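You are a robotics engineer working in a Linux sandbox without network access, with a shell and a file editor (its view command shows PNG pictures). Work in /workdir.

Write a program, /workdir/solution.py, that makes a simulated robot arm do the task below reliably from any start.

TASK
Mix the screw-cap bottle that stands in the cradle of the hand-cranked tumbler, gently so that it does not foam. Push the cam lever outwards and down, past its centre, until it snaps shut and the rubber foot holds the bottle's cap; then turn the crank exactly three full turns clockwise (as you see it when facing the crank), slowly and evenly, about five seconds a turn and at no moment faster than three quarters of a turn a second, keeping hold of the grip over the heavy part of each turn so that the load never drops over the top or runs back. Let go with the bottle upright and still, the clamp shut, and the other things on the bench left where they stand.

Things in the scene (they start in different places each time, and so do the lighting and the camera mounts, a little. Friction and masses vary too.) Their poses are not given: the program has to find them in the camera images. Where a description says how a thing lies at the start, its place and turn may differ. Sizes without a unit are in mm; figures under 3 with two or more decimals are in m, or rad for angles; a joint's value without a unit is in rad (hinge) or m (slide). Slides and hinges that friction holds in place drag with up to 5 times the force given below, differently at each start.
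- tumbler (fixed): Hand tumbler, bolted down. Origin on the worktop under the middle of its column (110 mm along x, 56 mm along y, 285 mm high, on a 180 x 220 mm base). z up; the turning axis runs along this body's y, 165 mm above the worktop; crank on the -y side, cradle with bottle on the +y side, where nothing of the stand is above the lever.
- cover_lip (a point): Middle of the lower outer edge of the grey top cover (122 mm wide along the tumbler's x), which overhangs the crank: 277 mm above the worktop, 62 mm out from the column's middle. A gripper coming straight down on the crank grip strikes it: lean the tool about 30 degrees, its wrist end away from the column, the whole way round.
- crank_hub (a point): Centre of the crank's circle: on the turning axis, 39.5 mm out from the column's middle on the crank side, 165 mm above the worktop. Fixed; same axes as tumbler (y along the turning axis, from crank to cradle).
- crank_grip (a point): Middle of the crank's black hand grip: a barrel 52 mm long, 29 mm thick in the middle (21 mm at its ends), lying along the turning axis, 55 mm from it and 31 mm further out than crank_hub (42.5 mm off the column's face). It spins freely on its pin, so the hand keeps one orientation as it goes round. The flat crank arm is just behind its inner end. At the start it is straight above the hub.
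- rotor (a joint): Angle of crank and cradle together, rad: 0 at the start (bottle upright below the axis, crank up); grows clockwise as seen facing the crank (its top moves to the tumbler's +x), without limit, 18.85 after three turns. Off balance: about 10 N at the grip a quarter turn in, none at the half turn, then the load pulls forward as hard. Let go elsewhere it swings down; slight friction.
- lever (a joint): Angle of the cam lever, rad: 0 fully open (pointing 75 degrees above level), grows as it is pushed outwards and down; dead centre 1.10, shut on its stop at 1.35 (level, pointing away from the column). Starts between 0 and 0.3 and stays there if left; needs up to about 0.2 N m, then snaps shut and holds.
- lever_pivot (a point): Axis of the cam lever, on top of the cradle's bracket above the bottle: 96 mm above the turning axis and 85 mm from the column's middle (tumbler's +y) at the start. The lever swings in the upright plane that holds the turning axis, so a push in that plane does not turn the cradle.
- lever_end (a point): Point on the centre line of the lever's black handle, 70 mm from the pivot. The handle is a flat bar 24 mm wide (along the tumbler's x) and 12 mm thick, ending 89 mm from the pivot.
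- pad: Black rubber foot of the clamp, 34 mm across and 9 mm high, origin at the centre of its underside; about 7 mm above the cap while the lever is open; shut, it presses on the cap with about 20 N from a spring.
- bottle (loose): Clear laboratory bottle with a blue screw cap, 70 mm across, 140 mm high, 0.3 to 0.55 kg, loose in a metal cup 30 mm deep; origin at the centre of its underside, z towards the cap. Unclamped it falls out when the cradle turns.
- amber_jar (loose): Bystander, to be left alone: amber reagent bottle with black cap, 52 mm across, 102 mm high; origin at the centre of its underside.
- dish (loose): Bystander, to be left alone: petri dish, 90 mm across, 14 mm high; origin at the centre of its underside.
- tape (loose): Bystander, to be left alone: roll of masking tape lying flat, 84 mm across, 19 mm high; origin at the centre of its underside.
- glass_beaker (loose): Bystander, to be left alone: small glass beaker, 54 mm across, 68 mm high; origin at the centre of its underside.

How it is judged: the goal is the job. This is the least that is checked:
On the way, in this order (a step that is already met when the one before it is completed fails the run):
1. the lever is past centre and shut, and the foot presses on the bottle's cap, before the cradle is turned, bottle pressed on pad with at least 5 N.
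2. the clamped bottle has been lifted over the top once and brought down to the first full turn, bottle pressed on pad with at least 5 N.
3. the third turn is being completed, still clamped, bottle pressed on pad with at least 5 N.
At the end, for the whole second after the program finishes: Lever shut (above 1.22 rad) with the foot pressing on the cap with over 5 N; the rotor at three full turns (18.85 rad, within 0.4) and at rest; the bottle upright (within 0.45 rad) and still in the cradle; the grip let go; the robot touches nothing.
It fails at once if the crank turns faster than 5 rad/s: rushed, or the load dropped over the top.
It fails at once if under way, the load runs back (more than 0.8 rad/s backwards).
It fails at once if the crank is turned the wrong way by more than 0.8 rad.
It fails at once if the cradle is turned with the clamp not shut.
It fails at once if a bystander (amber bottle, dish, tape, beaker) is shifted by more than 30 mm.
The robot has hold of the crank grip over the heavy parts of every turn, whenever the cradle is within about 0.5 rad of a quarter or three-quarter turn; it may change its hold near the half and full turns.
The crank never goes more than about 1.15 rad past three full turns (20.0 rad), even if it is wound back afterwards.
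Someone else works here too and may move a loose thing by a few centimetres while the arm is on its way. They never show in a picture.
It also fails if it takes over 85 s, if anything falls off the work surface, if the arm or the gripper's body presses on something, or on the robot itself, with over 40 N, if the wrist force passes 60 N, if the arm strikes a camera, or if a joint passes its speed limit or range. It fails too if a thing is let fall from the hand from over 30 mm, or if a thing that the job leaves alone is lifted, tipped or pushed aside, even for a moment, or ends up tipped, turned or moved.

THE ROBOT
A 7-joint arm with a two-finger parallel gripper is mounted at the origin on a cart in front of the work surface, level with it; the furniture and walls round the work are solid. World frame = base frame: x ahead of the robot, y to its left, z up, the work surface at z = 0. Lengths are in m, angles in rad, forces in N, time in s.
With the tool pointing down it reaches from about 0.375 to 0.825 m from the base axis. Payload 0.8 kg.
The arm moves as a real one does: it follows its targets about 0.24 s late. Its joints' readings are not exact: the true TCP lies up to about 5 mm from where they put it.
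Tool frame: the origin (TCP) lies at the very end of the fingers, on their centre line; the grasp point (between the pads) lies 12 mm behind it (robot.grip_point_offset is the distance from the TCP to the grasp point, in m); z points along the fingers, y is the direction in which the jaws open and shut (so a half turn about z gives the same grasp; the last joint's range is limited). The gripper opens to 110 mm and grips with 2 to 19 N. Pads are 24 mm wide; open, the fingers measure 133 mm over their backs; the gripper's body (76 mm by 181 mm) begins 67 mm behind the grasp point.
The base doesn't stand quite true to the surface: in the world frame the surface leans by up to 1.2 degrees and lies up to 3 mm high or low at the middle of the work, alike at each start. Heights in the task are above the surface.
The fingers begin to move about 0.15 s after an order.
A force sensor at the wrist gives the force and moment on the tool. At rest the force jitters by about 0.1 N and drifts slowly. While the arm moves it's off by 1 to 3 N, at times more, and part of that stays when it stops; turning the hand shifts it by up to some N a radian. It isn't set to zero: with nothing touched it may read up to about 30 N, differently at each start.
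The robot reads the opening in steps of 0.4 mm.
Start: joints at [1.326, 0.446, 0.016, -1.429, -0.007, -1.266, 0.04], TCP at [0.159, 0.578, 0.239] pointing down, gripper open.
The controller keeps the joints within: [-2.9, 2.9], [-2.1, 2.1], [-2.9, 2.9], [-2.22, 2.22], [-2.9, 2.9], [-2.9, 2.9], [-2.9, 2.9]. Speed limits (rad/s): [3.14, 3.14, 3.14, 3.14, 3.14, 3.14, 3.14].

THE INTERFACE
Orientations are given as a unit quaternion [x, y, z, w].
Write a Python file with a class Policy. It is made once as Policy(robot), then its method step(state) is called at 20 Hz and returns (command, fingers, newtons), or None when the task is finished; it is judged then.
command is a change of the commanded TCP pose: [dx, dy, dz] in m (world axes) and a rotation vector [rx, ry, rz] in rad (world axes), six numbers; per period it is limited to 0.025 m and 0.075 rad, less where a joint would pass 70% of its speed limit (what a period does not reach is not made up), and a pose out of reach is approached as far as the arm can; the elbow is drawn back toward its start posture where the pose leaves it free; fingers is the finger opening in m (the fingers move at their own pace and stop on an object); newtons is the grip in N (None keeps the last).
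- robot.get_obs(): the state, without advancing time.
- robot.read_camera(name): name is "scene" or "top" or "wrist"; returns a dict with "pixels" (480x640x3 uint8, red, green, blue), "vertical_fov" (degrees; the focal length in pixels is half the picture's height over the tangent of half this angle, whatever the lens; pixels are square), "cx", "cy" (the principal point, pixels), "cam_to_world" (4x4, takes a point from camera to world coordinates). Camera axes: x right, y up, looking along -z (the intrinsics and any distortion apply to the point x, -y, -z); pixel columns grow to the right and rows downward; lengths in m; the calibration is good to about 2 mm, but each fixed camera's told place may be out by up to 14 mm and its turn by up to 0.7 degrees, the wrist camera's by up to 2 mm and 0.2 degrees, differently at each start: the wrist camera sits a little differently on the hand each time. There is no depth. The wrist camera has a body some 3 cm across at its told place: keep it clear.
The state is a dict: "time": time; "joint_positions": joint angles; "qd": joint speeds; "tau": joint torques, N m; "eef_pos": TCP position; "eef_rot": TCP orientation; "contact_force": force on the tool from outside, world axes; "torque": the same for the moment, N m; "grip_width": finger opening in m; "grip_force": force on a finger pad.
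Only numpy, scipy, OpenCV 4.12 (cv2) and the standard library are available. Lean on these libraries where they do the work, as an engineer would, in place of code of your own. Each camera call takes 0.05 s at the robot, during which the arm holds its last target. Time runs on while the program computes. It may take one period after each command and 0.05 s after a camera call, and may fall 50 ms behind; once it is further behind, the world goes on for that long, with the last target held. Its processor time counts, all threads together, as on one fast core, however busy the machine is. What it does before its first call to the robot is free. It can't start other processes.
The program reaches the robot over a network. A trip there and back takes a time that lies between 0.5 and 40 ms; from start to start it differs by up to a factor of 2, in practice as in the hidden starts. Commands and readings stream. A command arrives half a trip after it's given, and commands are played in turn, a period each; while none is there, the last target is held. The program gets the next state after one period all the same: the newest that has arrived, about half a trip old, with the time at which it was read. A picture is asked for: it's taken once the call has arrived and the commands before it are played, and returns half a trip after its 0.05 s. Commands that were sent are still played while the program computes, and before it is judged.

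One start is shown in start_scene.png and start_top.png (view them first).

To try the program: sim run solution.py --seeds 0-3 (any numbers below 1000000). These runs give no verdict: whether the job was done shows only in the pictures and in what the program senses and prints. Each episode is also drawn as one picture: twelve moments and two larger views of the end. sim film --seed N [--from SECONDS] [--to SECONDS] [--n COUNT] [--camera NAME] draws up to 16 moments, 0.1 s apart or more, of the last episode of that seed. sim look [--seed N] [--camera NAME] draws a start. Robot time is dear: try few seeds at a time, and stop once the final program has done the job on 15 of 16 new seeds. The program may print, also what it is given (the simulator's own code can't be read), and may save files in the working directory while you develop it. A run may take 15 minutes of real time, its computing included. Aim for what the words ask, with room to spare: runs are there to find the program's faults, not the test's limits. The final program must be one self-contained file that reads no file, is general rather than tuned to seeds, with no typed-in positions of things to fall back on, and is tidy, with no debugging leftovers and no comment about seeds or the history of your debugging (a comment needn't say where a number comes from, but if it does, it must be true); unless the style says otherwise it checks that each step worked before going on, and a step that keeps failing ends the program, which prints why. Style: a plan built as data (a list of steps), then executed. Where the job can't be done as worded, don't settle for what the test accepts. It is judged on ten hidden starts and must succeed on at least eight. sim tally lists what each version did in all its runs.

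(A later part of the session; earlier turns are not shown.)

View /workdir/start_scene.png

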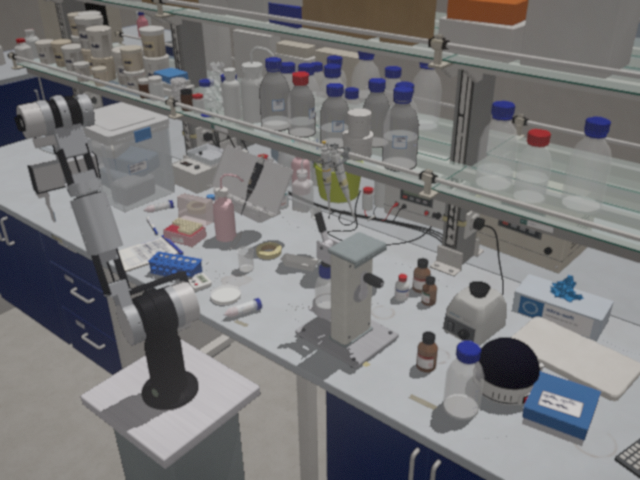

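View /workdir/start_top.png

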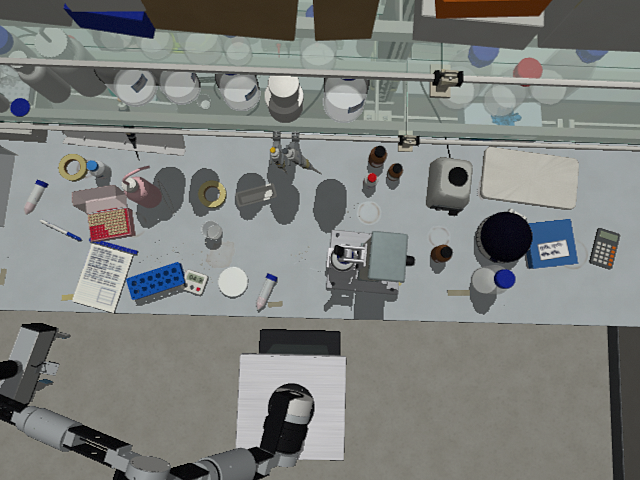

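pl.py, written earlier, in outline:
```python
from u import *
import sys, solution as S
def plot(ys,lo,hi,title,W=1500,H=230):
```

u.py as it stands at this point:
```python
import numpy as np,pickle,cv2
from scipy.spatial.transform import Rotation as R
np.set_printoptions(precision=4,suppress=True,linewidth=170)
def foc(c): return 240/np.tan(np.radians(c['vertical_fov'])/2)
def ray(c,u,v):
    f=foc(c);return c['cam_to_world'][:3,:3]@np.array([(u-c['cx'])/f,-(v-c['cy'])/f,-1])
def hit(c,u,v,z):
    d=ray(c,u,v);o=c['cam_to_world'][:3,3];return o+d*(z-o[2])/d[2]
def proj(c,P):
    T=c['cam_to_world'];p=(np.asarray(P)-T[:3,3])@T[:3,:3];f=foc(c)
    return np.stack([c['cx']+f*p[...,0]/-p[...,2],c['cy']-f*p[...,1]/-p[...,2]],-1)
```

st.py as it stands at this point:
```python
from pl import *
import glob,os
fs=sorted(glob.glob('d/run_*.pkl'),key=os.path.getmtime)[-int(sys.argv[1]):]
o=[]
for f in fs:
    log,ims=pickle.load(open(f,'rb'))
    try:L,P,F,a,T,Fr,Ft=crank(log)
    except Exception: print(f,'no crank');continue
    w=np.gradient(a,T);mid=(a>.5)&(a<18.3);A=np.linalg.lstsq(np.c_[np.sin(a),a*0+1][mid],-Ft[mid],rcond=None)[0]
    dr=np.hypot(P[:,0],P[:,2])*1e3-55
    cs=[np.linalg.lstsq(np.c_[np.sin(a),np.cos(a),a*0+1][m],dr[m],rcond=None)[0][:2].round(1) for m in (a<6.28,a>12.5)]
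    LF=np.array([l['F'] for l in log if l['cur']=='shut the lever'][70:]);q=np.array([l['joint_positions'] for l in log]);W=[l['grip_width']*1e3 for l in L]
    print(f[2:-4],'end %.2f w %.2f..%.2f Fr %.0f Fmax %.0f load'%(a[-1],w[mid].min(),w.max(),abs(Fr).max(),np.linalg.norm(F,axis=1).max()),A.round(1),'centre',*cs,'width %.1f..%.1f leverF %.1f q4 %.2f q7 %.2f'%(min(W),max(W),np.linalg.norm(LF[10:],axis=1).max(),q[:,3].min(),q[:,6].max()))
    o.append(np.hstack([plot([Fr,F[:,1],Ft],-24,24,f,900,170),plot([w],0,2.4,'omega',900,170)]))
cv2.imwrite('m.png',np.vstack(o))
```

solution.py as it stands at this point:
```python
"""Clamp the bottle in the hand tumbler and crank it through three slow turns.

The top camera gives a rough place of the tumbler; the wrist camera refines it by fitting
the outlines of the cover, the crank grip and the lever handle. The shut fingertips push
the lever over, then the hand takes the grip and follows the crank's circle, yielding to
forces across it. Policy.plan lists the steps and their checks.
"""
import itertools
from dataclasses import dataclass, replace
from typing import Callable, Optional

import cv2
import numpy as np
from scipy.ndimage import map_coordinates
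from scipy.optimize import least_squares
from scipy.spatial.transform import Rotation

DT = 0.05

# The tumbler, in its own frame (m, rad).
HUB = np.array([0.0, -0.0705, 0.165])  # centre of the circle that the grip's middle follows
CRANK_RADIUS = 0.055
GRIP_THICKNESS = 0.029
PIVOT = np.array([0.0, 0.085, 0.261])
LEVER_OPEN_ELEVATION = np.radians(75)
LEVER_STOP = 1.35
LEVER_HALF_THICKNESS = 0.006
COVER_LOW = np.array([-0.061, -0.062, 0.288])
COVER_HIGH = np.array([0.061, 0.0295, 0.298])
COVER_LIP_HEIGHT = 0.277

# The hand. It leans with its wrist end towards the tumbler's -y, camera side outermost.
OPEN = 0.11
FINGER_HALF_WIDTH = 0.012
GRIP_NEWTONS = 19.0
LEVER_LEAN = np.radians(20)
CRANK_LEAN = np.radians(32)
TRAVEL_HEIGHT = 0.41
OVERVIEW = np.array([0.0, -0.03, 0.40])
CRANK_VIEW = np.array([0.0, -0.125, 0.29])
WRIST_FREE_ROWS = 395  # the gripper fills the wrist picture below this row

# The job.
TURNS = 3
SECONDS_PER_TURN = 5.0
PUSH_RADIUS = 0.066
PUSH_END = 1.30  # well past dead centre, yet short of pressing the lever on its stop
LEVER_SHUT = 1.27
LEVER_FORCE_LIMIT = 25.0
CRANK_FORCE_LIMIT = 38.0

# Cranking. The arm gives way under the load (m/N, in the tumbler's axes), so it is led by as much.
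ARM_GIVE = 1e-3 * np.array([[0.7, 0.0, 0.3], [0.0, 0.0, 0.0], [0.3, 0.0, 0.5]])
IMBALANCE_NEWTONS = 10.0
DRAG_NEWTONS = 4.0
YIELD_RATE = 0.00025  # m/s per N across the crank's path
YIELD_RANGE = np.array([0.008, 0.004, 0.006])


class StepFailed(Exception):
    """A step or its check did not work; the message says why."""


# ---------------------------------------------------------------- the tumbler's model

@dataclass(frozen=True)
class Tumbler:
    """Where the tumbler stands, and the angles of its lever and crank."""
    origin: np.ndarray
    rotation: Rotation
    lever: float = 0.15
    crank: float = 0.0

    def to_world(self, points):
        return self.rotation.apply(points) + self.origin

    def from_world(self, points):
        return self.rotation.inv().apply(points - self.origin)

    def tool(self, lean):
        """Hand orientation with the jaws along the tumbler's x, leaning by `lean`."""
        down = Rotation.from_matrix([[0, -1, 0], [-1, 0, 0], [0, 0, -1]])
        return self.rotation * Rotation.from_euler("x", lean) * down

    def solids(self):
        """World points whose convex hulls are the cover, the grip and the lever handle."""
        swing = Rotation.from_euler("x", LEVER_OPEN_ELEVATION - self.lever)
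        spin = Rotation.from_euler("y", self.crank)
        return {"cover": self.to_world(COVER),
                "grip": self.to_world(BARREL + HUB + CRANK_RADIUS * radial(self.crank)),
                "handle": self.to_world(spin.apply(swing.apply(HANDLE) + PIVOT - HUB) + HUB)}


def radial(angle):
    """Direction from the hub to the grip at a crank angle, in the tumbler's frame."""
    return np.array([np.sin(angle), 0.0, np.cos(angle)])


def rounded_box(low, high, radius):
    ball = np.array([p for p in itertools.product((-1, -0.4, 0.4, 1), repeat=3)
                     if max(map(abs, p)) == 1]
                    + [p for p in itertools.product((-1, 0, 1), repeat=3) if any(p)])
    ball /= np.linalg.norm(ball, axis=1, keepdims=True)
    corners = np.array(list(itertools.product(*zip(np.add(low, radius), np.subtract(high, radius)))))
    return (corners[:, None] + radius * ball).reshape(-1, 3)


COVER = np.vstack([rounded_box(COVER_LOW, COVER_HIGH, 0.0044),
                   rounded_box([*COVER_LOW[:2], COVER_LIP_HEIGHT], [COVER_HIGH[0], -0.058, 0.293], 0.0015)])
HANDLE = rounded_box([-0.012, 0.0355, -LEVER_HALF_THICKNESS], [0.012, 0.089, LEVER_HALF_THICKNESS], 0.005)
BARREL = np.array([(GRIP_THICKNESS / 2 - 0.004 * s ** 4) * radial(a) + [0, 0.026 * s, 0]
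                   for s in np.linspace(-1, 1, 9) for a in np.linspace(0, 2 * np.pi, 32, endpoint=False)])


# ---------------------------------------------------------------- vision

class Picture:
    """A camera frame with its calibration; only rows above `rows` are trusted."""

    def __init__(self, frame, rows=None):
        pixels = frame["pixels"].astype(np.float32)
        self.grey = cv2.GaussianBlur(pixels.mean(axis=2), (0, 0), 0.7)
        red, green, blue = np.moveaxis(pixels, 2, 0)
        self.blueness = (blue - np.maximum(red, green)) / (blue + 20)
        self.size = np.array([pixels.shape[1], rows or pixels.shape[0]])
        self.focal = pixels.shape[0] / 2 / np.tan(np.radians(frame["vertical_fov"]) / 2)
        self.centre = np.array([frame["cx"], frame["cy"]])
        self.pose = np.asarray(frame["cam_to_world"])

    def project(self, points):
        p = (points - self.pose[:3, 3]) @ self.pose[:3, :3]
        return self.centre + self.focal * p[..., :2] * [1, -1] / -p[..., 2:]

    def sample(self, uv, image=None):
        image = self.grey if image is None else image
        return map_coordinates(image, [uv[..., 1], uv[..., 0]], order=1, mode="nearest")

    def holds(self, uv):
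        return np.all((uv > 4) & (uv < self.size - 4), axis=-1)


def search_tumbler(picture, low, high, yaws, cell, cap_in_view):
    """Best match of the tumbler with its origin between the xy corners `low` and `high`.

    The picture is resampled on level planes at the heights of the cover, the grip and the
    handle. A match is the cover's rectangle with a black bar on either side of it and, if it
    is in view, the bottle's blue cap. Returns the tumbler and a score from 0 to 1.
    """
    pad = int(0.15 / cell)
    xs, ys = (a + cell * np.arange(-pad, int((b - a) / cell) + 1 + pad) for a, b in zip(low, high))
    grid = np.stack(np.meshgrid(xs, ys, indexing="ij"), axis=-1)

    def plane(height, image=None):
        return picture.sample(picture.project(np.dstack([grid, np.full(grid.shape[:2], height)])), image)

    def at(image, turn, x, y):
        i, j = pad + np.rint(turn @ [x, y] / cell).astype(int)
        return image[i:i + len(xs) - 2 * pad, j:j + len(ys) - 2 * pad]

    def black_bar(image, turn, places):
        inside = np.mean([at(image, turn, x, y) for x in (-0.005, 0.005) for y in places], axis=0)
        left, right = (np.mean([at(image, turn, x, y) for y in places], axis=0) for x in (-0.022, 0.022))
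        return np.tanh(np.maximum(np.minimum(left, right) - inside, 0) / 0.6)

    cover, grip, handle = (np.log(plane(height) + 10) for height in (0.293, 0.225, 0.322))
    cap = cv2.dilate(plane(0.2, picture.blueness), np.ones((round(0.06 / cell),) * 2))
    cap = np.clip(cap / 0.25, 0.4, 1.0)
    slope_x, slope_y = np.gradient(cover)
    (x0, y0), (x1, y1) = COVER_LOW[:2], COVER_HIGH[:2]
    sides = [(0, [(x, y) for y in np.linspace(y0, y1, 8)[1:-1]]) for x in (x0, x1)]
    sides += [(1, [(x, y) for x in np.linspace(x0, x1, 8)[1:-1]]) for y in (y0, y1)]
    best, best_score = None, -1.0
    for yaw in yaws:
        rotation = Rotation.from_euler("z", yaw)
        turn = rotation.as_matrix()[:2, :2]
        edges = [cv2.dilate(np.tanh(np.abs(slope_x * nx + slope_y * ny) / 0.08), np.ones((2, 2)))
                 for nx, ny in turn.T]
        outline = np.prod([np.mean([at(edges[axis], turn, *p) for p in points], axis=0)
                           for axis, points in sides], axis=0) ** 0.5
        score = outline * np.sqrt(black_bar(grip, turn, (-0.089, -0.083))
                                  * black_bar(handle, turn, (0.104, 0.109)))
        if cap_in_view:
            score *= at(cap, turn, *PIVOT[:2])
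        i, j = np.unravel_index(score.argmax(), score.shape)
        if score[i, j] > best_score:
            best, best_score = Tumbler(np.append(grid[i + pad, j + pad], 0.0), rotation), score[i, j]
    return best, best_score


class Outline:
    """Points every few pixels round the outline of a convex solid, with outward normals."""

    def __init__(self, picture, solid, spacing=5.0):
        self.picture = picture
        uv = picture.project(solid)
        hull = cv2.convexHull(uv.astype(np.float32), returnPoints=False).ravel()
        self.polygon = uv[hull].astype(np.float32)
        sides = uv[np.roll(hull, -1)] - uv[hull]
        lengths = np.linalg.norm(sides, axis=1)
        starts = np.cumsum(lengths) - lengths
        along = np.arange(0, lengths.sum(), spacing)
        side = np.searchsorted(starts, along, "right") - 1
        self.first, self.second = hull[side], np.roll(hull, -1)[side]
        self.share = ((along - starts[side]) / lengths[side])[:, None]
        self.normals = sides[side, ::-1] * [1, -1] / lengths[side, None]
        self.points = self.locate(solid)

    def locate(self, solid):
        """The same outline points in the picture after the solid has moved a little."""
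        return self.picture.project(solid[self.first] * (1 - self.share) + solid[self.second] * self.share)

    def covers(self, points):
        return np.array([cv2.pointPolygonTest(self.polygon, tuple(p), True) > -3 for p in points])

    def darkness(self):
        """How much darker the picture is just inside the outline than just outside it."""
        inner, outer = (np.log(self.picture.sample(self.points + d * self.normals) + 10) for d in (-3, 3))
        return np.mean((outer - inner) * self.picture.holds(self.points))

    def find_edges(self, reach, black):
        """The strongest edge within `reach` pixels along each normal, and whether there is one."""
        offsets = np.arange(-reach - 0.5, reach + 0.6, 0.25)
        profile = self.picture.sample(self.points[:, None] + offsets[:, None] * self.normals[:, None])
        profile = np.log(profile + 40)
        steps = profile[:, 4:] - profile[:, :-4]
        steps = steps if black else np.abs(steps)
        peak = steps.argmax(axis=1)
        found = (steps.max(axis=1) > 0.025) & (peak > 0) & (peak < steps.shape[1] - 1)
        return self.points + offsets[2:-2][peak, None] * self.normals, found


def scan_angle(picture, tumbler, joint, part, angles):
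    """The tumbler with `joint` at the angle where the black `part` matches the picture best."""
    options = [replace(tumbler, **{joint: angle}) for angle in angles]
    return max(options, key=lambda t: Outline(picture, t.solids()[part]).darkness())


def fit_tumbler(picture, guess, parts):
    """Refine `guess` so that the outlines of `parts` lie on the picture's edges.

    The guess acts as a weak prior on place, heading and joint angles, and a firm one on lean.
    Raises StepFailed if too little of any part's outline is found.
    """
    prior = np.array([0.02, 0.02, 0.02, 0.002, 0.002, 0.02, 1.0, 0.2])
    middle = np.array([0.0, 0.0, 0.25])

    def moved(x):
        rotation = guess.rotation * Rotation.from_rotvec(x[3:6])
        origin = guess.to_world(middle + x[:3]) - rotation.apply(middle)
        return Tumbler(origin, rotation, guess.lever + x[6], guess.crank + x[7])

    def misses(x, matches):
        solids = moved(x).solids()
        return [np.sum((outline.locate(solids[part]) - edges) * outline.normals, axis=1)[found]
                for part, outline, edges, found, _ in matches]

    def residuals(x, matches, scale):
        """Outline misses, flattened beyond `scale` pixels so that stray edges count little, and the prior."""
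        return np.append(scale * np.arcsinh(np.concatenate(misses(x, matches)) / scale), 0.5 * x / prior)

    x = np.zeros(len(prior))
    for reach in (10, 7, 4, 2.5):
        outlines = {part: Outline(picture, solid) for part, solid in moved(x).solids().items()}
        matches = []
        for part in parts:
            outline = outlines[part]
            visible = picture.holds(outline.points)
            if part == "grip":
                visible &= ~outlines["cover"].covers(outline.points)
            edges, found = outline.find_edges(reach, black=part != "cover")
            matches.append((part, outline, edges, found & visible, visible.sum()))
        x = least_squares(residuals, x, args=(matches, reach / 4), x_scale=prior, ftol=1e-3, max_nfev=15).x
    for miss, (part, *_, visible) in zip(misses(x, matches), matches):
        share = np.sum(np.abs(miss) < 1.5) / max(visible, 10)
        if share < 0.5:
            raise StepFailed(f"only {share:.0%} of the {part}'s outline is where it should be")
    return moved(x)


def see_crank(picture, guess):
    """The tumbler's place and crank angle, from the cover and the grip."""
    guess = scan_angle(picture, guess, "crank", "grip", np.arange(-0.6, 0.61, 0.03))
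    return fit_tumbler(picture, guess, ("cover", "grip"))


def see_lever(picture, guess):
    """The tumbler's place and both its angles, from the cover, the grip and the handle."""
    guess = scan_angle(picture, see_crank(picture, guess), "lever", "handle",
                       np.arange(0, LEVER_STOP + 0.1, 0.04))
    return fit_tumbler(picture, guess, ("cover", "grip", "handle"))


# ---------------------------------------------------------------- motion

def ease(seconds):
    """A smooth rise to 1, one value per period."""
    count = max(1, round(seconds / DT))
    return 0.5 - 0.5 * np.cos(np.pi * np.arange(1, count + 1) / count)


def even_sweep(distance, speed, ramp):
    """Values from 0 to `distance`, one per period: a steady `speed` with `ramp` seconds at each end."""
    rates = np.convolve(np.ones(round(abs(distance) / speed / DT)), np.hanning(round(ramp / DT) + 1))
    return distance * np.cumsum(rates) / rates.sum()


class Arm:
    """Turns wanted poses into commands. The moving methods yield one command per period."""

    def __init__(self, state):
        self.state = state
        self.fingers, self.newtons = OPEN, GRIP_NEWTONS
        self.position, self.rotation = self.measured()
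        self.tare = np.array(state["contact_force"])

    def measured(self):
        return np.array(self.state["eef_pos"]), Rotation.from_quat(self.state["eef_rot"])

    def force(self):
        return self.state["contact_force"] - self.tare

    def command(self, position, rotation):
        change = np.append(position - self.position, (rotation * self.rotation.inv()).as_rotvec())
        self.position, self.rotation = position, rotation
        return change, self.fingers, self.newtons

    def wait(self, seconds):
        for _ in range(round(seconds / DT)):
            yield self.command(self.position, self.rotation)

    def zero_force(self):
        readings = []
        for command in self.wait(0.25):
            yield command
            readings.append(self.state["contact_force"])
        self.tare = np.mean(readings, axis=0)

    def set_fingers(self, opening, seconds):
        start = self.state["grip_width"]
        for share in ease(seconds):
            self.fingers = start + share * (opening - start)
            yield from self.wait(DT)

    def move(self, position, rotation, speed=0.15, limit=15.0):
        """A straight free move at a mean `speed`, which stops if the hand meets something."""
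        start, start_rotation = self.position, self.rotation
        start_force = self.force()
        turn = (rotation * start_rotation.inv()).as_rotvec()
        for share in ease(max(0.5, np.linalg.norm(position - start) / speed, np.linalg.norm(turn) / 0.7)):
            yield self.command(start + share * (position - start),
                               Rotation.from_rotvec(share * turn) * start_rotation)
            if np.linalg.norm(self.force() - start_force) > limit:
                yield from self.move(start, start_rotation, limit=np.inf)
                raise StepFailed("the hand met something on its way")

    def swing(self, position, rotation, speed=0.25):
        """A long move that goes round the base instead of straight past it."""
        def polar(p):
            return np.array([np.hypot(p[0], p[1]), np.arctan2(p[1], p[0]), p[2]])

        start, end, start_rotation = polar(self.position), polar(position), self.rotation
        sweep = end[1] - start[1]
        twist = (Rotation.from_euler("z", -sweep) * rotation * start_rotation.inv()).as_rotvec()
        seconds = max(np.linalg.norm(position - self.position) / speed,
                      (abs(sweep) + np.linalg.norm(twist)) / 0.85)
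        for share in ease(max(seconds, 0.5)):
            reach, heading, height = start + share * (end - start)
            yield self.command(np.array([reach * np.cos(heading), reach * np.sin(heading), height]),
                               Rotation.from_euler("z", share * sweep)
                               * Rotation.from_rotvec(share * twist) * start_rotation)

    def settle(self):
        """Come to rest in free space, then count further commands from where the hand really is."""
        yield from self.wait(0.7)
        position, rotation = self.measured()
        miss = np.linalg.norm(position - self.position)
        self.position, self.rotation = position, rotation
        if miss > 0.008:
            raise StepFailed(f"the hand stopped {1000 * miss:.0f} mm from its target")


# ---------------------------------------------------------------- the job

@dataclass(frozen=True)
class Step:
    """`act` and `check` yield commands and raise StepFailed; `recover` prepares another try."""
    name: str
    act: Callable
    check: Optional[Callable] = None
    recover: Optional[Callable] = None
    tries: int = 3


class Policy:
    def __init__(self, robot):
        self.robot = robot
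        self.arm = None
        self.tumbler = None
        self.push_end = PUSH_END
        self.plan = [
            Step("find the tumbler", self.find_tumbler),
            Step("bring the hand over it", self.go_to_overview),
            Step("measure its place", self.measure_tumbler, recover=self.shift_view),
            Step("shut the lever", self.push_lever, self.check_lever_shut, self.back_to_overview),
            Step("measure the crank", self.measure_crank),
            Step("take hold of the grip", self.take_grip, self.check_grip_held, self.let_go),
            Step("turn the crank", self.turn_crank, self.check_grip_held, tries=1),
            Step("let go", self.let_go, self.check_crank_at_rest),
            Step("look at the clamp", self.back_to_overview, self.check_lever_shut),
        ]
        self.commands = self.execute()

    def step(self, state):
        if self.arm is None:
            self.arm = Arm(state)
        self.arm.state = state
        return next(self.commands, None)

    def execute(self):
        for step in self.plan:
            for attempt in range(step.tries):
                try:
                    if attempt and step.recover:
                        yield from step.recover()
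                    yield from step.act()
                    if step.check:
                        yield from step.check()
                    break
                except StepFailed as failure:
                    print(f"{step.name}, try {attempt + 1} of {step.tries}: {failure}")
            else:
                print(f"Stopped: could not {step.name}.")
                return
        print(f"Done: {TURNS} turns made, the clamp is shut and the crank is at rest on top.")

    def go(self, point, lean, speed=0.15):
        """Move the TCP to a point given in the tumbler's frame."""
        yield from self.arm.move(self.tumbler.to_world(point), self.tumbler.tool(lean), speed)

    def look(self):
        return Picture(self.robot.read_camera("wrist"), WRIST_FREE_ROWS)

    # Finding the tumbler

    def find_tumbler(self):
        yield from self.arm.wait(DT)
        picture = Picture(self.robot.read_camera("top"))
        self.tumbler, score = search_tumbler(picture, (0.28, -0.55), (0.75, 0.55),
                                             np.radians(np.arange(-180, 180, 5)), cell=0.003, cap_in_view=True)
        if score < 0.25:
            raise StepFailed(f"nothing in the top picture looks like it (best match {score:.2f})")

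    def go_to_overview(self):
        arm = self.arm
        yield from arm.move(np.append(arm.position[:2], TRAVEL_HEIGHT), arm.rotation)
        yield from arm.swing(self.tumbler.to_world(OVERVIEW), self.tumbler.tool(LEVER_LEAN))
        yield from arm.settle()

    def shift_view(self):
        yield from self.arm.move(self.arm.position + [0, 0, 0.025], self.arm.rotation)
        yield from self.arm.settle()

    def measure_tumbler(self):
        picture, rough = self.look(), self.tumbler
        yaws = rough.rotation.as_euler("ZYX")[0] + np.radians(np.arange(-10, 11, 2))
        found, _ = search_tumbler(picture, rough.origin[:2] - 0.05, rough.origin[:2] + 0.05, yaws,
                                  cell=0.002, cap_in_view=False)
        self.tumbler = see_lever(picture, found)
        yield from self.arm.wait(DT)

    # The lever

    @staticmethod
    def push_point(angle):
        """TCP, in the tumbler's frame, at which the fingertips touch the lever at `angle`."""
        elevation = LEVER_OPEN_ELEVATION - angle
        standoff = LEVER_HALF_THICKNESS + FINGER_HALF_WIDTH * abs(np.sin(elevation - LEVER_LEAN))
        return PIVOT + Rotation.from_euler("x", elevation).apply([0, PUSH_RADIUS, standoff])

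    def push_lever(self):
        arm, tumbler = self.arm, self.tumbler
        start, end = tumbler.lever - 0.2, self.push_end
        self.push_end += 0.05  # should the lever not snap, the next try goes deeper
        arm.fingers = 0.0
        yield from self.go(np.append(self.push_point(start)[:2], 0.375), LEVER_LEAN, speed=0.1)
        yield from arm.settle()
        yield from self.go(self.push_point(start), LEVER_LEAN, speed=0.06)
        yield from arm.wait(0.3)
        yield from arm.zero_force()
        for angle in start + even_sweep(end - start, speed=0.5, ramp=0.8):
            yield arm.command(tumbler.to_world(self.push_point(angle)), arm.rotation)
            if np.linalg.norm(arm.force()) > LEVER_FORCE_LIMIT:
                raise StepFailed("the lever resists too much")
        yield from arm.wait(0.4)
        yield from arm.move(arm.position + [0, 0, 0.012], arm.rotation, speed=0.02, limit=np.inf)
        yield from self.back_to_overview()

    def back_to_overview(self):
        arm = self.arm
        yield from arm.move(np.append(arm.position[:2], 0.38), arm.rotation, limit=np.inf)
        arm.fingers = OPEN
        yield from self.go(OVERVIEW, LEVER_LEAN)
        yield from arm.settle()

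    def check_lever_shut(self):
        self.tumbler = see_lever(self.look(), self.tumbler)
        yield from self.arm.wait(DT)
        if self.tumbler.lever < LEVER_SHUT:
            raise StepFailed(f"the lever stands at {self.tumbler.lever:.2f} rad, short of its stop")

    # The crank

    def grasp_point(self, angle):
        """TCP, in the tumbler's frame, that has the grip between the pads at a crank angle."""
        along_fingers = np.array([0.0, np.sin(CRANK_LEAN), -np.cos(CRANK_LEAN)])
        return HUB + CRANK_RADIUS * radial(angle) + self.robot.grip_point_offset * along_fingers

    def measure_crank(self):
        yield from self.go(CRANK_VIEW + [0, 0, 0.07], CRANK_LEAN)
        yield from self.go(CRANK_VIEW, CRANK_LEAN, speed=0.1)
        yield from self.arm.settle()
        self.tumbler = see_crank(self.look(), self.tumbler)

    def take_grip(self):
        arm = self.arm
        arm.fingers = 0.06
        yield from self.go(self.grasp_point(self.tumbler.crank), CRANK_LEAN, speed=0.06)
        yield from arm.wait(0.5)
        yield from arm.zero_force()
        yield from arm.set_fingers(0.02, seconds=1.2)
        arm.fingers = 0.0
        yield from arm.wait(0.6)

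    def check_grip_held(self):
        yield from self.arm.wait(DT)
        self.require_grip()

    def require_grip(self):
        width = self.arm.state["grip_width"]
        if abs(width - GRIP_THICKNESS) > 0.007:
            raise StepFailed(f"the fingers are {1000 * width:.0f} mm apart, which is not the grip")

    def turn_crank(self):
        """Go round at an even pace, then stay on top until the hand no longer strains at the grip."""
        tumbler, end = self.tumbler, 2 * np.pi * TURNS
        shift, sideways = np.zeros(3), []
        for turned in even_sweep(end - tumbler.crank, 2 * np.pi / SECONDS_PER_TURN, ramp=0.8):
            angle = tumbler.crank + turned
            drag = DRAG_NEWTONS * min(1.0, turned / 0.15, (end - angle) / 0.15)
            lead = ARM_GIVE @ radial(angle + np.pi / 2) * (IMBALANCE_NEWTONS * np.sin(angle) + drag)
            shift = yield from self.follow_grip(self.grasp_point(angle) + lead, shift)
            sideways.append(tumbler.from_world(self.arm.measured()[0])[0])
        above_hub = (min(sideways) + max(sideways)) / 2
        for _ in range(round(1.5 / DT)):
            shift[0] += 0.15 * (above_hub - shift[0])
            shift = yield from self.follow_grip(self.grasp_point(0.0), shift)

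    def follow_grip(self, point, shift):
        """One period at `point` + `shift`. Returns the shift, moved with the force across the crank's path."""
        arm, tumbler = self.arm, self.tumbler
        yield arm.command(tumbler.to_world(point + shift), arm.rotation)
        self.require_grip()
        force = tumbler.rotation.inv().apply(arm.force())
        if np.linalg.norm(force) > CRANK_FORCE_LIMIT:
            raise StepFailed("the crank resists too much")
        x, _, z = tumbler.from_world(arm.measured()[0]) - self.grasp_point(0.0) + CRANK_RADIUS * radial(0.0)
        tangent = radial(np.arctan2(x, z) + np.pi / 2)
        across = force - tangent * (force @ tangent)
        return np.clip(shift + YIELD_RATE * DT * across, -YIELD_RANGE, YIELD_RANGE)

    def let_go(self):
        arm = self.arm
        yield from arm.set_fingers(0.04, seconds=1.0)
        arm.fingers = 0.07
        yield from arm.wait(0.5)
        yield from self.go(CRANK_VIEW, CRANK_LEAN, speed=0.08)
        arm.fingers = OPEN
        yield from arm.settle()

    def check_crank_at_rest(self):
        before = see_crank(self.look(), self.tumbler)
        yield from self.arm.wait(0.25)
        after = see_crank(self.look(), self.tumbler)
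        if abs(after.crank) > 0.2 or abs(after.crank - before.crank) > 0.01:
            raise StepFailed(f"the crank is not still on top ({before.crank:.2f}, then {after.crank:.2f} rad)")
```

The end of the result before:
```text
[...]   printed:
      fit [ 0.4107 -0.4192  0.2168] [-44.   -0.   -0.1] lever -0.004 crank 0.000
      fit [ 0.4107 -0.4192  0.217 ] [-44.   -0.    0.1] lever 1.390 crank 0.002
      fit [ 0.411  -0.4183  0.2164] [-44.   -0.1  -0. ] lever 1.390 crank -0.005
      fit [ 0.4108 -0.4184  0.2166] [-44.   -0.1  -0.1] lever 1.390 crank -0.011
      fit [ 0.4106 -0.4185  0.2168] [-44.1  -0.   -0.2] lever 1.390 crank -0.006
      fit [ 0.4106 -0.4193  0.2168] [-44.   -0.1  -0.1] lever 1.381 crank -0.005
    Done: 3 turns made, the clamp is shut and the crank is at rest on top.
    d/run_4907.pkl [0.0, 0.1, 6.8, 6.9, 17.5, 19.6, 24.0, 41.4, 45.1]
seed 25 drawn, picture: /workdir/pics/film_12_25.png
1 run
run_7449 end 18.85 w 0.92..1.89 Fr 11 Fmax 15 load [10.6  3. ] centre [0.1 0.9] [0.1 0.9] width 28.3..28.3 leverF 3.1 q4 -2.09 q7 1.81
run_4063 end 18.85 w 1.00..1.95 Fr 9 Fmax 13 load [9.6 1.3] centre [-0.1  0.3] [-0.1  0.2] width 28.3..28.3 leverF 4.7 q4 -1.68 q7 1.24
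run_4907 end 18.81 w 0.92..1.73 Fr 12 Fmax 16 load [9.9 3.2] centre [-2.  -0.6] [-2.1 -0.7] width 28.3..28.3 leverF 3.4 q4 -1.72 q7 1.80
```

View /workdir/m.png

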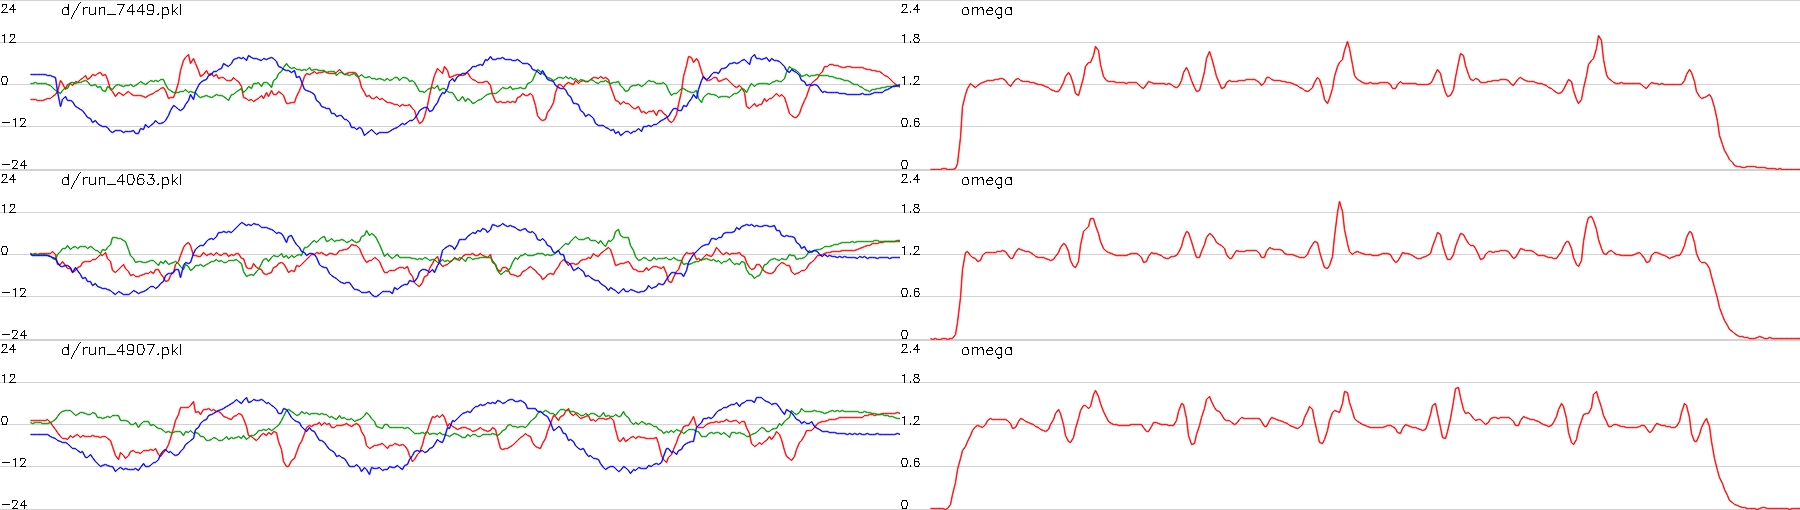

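```bash
cd /workdir; cat > f.py <<'E'
from pl import *
from dataclasses import replace
log,ims=pickle.load(open(sys.argv[1],'rb'))
o=[]
for k in (1,2):
    n,c,cur,tb=ims[k];p=S.Picture(c,395);t=S.Tumbler(**ims[2][3])
    t=S.see_crank(p,t)
    print([(round(float(a),2),round(float(S.Outline(p,replace(t,lever=a).solids()['handle']).darkness()),2)) for a in np.arange(0,1.45,.08)])
    i=cv2.resize(c['pixels'][260:440,240:420,::-1],None,fx=4,fy=4)
    for a,col in((.15,(0,255,0)),(.565,(0,0,255)),(1.37,(255,0,0))):
        cv2.polylines(i,[np.int32((S.Outline(p,replace(t,lever=a).solids()['handle']).polygon-[240,260]+.5)*4)],True,col)
    o.append(i)
cv2.imwrite('m.png',np.hstack(o))
E
python3 f.py d/run_4063.pkl
```

View /workdir/m.png

```text
[(0.0, 1.57), (0.08, 1.95), (0.16, 1.98), (0.24, 1.86), (0.32, 1.77), (0.4, 1.75), (0.48, 1.81), (0.56, 1.85), (0.64, 1.91), (0.72, 1.77), (0.8, 1.74), (0.88, 1.71), (0.96, 1.65), (1.04, 1.42), (1.12, 1.23), (1.2, 1.05), (1.28, 0.99), (1.36, 0.83), (1.44, 0.7)]
[(0.0, 0.36), (0.08, 0.28), (0.16, 0.26), (0.24, 0.23), (0.32, 0.26), (0.4, 0.26), (0.48, 0.26), (0.56, 0.28), (0.64, 0.32), (0.72, 0.39), (0.8, 0.45), (0.88, 0.51), (0.96, 0.64), (1.04, 0.9), (1.12, 1.12), (1.2, 1.22), (1.28, 1.15), (1.36, 1.47), (1.44, 1.1)]
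```

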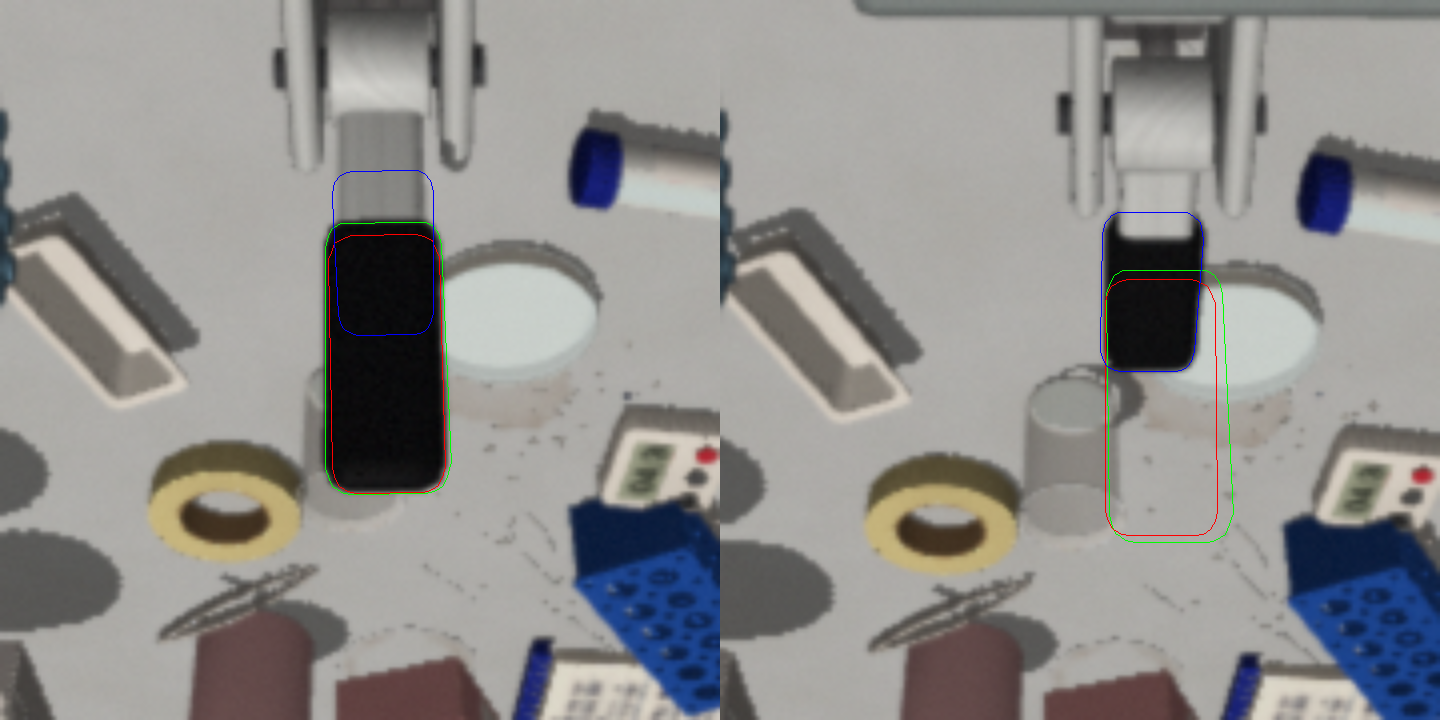

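```bash
cd /workdir; for s in $(seq 40 79); do sim look --seed $s --camera top >/dev/null; done; cat > g.py <<'E'
from u import *
import solution as S
_,im0=pickle.load(open('d/probe.pkl','rb'))
top=im0[0][1];g=lambda i:cv2.Laplacian(cv2.GaussianBlur(i.mean(2).astype(np.float32),(0,0),1.2),-1)
ref=g(top['pixels'])[120:180,262:420]
rows=[]
for k in [1,2,3,4,5,6]+list(range(9,73)):
    i=cv2.imread(f'pics/look_{k}.png')[...,::-1]
    _,_,_,loc=cv2.minMaxLoc(cv2.matchTemplate(g(i)[90:210,232:450],ref,cv2.TM_CCOEFF_NORMED))
    p=S.Picture(dict(top,pixels=i,cx=top['cx']+loc[0]-30,cy=top['cy']+loc[1]-30))
    t,s=S.search_tumbler(p,(.28,-.55),(.75,.55),np.radians(np.arange(-180,180,5)),.003,True)
    t=S.Tumbler(t.origin+[.008,-.021,0],t.rotation);yaw=t.rotation.as_euler('ZYX',degrees=True)[0]
    pip=np.linspace([.645,.03,.43],[.667,-.064,.198],30);cl=[]
    for lean in np.radians([20,32]):
        q=t.tool(lean).inv().apply(pip-t.to_world([0,.151,.27]))
        cl.append(np.linalg.norm(np.maximum(0,np.maximum([-.038,-.091,-.2]-q,q-[.038,.091,-.079])),axis=1).min()-.014)
    rows.append([k,*t.origin[:2],yaw,np.hypot(*t.origin[:2]),np.degrees(np.arctan2(t.origin[1],t.origin[0])),s,*cl])
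r=np.array(rows);print(r[np.argsort(r[:,-2])][:8]);print(r.min(0),r.max(0),sep='\n');print(r[np.argsort(r[:,6])][:4]);print(r[np.argsort(r[:,4])][:4]);print(r[np.argsort(r[:,2])][:6])
E
python3 g.py
```

```text
[[ 22.       0.528   -0.13    -5.       0.5438 -13.8318   0.5529   0.0037   0.007 ]
 [ 69.       0.537   -0.163  -10.       0.5612 -16.885    0.7009   0.0059   0.023 ]
 [  4.       0.507   -0.118   -5.       0.5206 -13.1019   0.9024   0.0235   0.0272]
 [ 63.       0.495   -0.136  -10.       0.5133 -15.3628   0.5645   0.0252   0.0307]
 [  2.       0.489   -0.154  -20.       0.5127 -17.4807   0.9208   0.0268   0.0437]
 [ 32.       0.513   -0.151  -35.       0.5348 -16.4016   0.8734   0.0287   0.0461]
 [ 52.       0.525   -0.07    15.       0.5296  -7.5946   0.772    0.0366   0.036 ]
 [ 72.       0.519   -0.145    5.       0.5389 -15.6095   0.5937   0.0379   0.0396]]
[  1.       0.381   -0.361  -50.       0.4284 -38.1848   0.4959   0.0037   0.007 ]
[72.      0.543  -0.07   15.      0.6137 -7.5946  0.9827  0.2132  0.231 ]
[[ 24.       0.459   -0.361  -45.       0.584  -38.1848   0.4959   0.2132   0.231 ]
 [ 22.       0.528   -0.13    -5.       0.5438 -13.8318   0.5529   0.0037   0.007 ]
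 [ 64.       0.486   -0.247   -5.       0.5452 -26.9411   0.5625   0.0961   0.1113]
 [ 63.       0.495   -0.136  -10.       0.5133 -15.3628   0.5645   0.0252   0.0307]]
[[ 19.       0.411   -0.121  -25.       0.4284 -16.4046   0.8736   0.0782   0.0897]
 [ 57.       0.435   -0.109  -35.       0.4484 -14.0672   0.9827   0.045    0.0617]
 [ 58.       0.435   -0.13   -20.       0.454  -16.6388   0.8861   0.0636   0.0739]
 [ 54.       0.39    -0.235  -15.       0.4553 -31.0717   0.9725   0.1528   0.167 ]]
[[ 24.       0.459   -0.361  -45.       0.584  -38.1848   0.4959   0.2132   0.231 ]
 [ 39.       0.48    -0.361  -20.       0.6006 -36.9462   0.8912   0.2116   0.2288]
 [ 65.       0.465   -0.343  -35.       0.5778 -36.4138   0.7072   0.2066   0.2242]
 [  9.       0.429   -0.316  -15.       0.5328 -36.3752   0.6272   0.1849   0.2017]
 [ 31.       0.477   -0.31   -10.       0.5689 -33.0196   0.9337   0.1548   0.1718]
 [ 16.       0.423   -0.298   -5.       0.5174 -35.1644   0.6585   0.1737   0.1877]]
```

```bash
cd /workdir; python3 - <<'E'
s=open('solution.py').read()
def rep(a,b):
    global s
    assert s.count(a)==1,a
    s=s.replace(a,b)
def cut(a,b,new):
    global s
    i=s.index(a);j=s.index(b,i) if b else len(s);s=s[:i]+new+s[j:]
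rep("LEVER_LEAN = np.radians(20)\n","OVERVIEW_LEAN = np.radians(20)\nLEVER_LEAN = np.radians(28)\nLEVER_SIDE_LEAN = np.radians(15)  # towards the robot, which keeps the hand's body from the shelves\n")
rep("FINGER_HALF_WIDTH = 0.012\n","FINGER_HALF_WIDTH = 0.012\nFINGERTIP_THICKNESS = 0.008\n")
rep("PUSH_RADIUS = 0.066","PUSH_RADIUS = 0.063")
rep("self.tumbler.tool(LEVER_LEAN))","self.tumbler.tool(OVERVIEW_LEAN))")
rep("self.go(OVERVIEW, LEVER_LEAN)","self.go(OVERVIEW, OVERVIEW_LEAN)")
cut("    def tool(self","    def solids",'''    def tool(self, lean, side_lean=0.0):
        """Hand orientation with the jaws across the turning axis and the wrist leaning to -y and -x."""
        down = Rotation.from_matrix([[0, -1, 0], [-1, 0, 0], [0, 0, -1]])
        return self.rotation * Rotation.from_euler("xy", [lean, -side_lean]) * down

''')
rep("def go(self, point, lean, speed=0.15):","def go(self, point, lean, side_lean=0.0, speed=0.15):")
rep("self.tumbler.tool(lean), speed)","self.tumbler.tool(lean, side_lean), speed)")
cut('''        """TCP, in the tumbler's frame, at which the fingertips''',"        for angle in start",'''        """TCP, in the tumbler's frame, at which the fingertips touch the lever at `angle`."""
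        elevation = LEVER_OPEN_ELEVATION - angle
        standoff = (LEVER_HALF_THICKNESS + FINGER_HALF_WIDTH * abs(np.sin(elevation - LEVER_LEAN))
                    + FINGERTIP_THICKNESS * np.sin(LEVER_SIDE_LEAN) * np.cos(elevation))
        sideways = FINGERTIP_THICKNESS / 2  # the lower finger does the pushing
        return PIVOT + Rotation.from_euler("x", elevation).apply([sideways, PUSH_RADIUS, standoff])

    def push_lever(self):
        arm, tumbler = self.arm, self.tumbler
        start, end = PUSH_START, self.push_end
        self.push_end += 0.05  # should the lever not snap, the next try goes deeper
        arm.fingers = 0.0
        behind = self.push_point(start)
        yield from self.go(np.append(behind[:2], 0.375), LEVER_LEAN, LEVER_SIDE_LEAN, speed=0.1)
        yield from arm.settle()
        yield from self.go(behind, LEVER_LEAN, LEVER_SIDE_LEAN, speed=0.06)
        yield from arm.wait(0.3)
        yield from arm.zero_force()
''')
rep("PUSH_END = ","PUSH_START = -0.18  # behind the lever even when it is fully open\nPUSH_END = ")
rep("LEVER_STOP = 1.35\n","LEVER_LATEST_START = 0.3\nLEVER_STOP = 1.35\n")
cut("def see_lever","    return fit_tumbler(picture, guess, (\"cover\", \"grip\", \"h",'''def see_lever(picture, guess, up_to):
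    """The tumbler's place and both its angles; the lever is looked for between 0 and `up_to`."""
    guess = scan_angle(picture, see_crank(picture, guess), "lever", "handle", np.arange(0, up_to + 0.1, 0.03))
''')
rep("see_lever(picture, found)","see_lever(picture, found, LEVER_LATEST_START)")
rep("see_lever(self.look(), self.tumbler)","see_lever(self.look(), self.tumbler, LEVER_STOP)")
rep('''goes round the base instead of straight past it."""''','''goes round the base, drawn in a little to keep from the shelves."""''')
rep('''(end - start)
            yield''','''(end - start)
            reach -= 0.3 * max(0.0, reach - 0.35) * np.sin(np.pi * share)
            yield''')
open('solution.py','w').write(s)
E
cat solution.py wrap.py > dev.py; for s in 46 76 59 17; do sim run dev.py --seeds $s; done; python3 st.py 4; sim film --seed 46 --from 24.5 --to 29 --n 12 --camera scene
```

View /workdir/m.png

```text
seed 46: ran (48.38 s, 0.62 s of it while the program computed)
  peaks (forces smoothed over 0.04 s; joint_speed as a share of its limit): {'wrist_N': 16.67, 'joint_speed': 0.25}
  printed:
      fit [ 0.4587 -0.4248  0.2148] [-21.6   0.   -0.1] lever 0.090 crank 0.001
      fit [ 0.4587 -0.4248  0.2147] [-21.6   0.2   0.1] lever 1.378 crank -0.000
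      fit [ 0.4586 -0.4236  0.2145] [-21.9   0.2  -0. ] lever 1.378 crank -0.002
      fit [ 0.4585 -0.4241  0.2148] [-21.7   0.1  -0.2] lever 1.378 crank -0.010
      fit [ 0.4584 -0.4239  0.2147] [-21.7   0.1  -0.2] lever 1.378 crank -0.008
      fit [ 0.4587 -0.4249  0.2147] [-21.6   0.2   0.2] lever 1.378 crank -0.008
    Done: 3 turns made, the clamp is shut and the crank is at rest on top.
    d/run_8874.pkl [0.0, 0.1, 6.5, 6.7, 17.3, 19.4, 23.8, 41.1, 44.9]
seed 46 drawn, picture: /workdir/pics/film_13_46.png
1 run
seed 76: ran (28.33 s, 0.53 s of it while the program computed)
  peaks (forces smoothed over 0.04 s; joint_speed as a share of its limit): {'wrist_N': 26.06, 'joint_speed': 0.21}
  printed:
      fit [ 0.5265 -0.2364  0.2154] [-10.6   0.2   0.2] lever 0.043 crank 0.001
      fit [ 0.5266 -0.2363  0.2151] [-10.6   0.3   0.1] lever 1.370 crank 0.000
      fit [ 0.5262 -0.2362  0.2158] [-10.7   0.3  -0.1] lever 1.370 crank -0.002
    turn the crank, try 1 of 1: the fingers are 13 mm apart, which is not the grip
    Stopped: could not turn the crank.
    d/run_9772.pkl [0.0, 0.1, 6.0, 6.2, 16.6, 18.7, 23.0]
seed 76 drawn, picture: /workdir/pics/film_14_76.png
1 run
seed 59: ran (47.17 s, 0.29 s of it while the program computed)
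  peaks (forces smoothed over 0.04 s; joint_speed as a share of its limit): {'wrist_N': 14.84, 'joint_speed': 0.22}
  printed:
      fit [ 0.5402 -0.1337  0.2141] [15.7  0.1  0.1] lever 0.012 crank 0.001
      fit [ 0.5401 -0.1332  0.2134] [15.8  0.2  0.5] lever 1.381 crank -0.002
      fit [ 0.5391 -0.1325  0.2134] [15.2  0.3  0.3] lever 1.381 crank 0.005
      fit [ 0.5393 -0.1329  0.2135] [15.4  0.3  0.2] lever 1.381 crank 0.008
      fit [ 0.5391 -0.1327  0.2133] [15.3  0.3  0.2] lever 1.381 crank 0.009
      fit [ 0.54   -0.1331  0.2131] [15.8  0.4  0.5] lever 1.371 crank 0.002
    Done: 3 turns made, the clamp is shut and the crank is at rest on top.
    d/run_8850.pkl [0.0, 0.1, 5.3, 5.5, 16.1, 18.2, 22.5, 39.8, 43.6]
seed 59 drawn, picture: /workdir/pics/film_15_59.png
1 run
seed 17: ran (47.79 s, 0.56 s of it while the program computed)
  peaks (forces smoothed over 0.04 s; joint_speed as a share of its limit): {'wrist_N': 12.87, 'joint_speed': 0.25}
  printed:
      fit [ 0.413  -0.365   0.2168] [-8.4  0.3  0.2] lever 0.129 crank -0.000
      fit [ 0.413  -0.3651  0.217 ] [-8.3  0.4  0.2] lever 1.385 crank -0.001
      fit [ 0.4129 -0.3639  0.2162] [-8.8  0.4  0. ] lever 1.385 crank 0.004
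      fit [ 0.4128 -0.3641  0.2162] [-8.7  0.5 -0.1] lever 1.385 crank 0.013
      fit [ 0.4127 -0.3643  0.2163] [-8.8  0.5 -0.1] lever 1.385 crank 0.014
      fit [ 0.4128 -0.3649  0.2171] [-8.3  0.5  0.3] lever 1.384 crank 0.011
    Done: 3 turns made, the clamp is shut and the crank is at rest on top.
    d/run_4063.pkl [0.0, 0.1, 6.1, 6.2, 16.7, 18.8, 23.2, 40.5, 44.3]
seed 17 drawn, picture: /workdir/pics/film_16_17.png
1 run
run_8874 end 18.83 w 0.99..1.68 Fr 8 Fmax 17 load [11.   4.3] centre [-0.5 -0.2] [-0.5 -0.2] width 28.3..28.3 leverF 3.9 q4 -1.60 q7 1.29
run_9772 end 4.20 w 0.27..2.81 Fr 27 Fmax 30 load [1.5 8.6] centre [1.5 0.2] [0. 0.] width 13.4..28.3 leverF 4.9 q4 -1.68 q7 1.34
run_8850 end 18.85 w 0.99..1.81 Fr 10 Fmax 16 load [11.3  1.6] centre [-0.6  0.1] [-0.7  0.1] width 28.3..28.3 leverF 3.8 q4 -1.78 q7 1.10
run_4063 end 18.86 w 1.00..1.91 Fr 9 Fmax 13 load [9.5 1.4] centre [0.  0.2] [-0.   0.2] width 28.3..28.3 leverF 5.8 q4 -1.79 q7 1.05
picture: /workdir/pics/part_2_46.png
```

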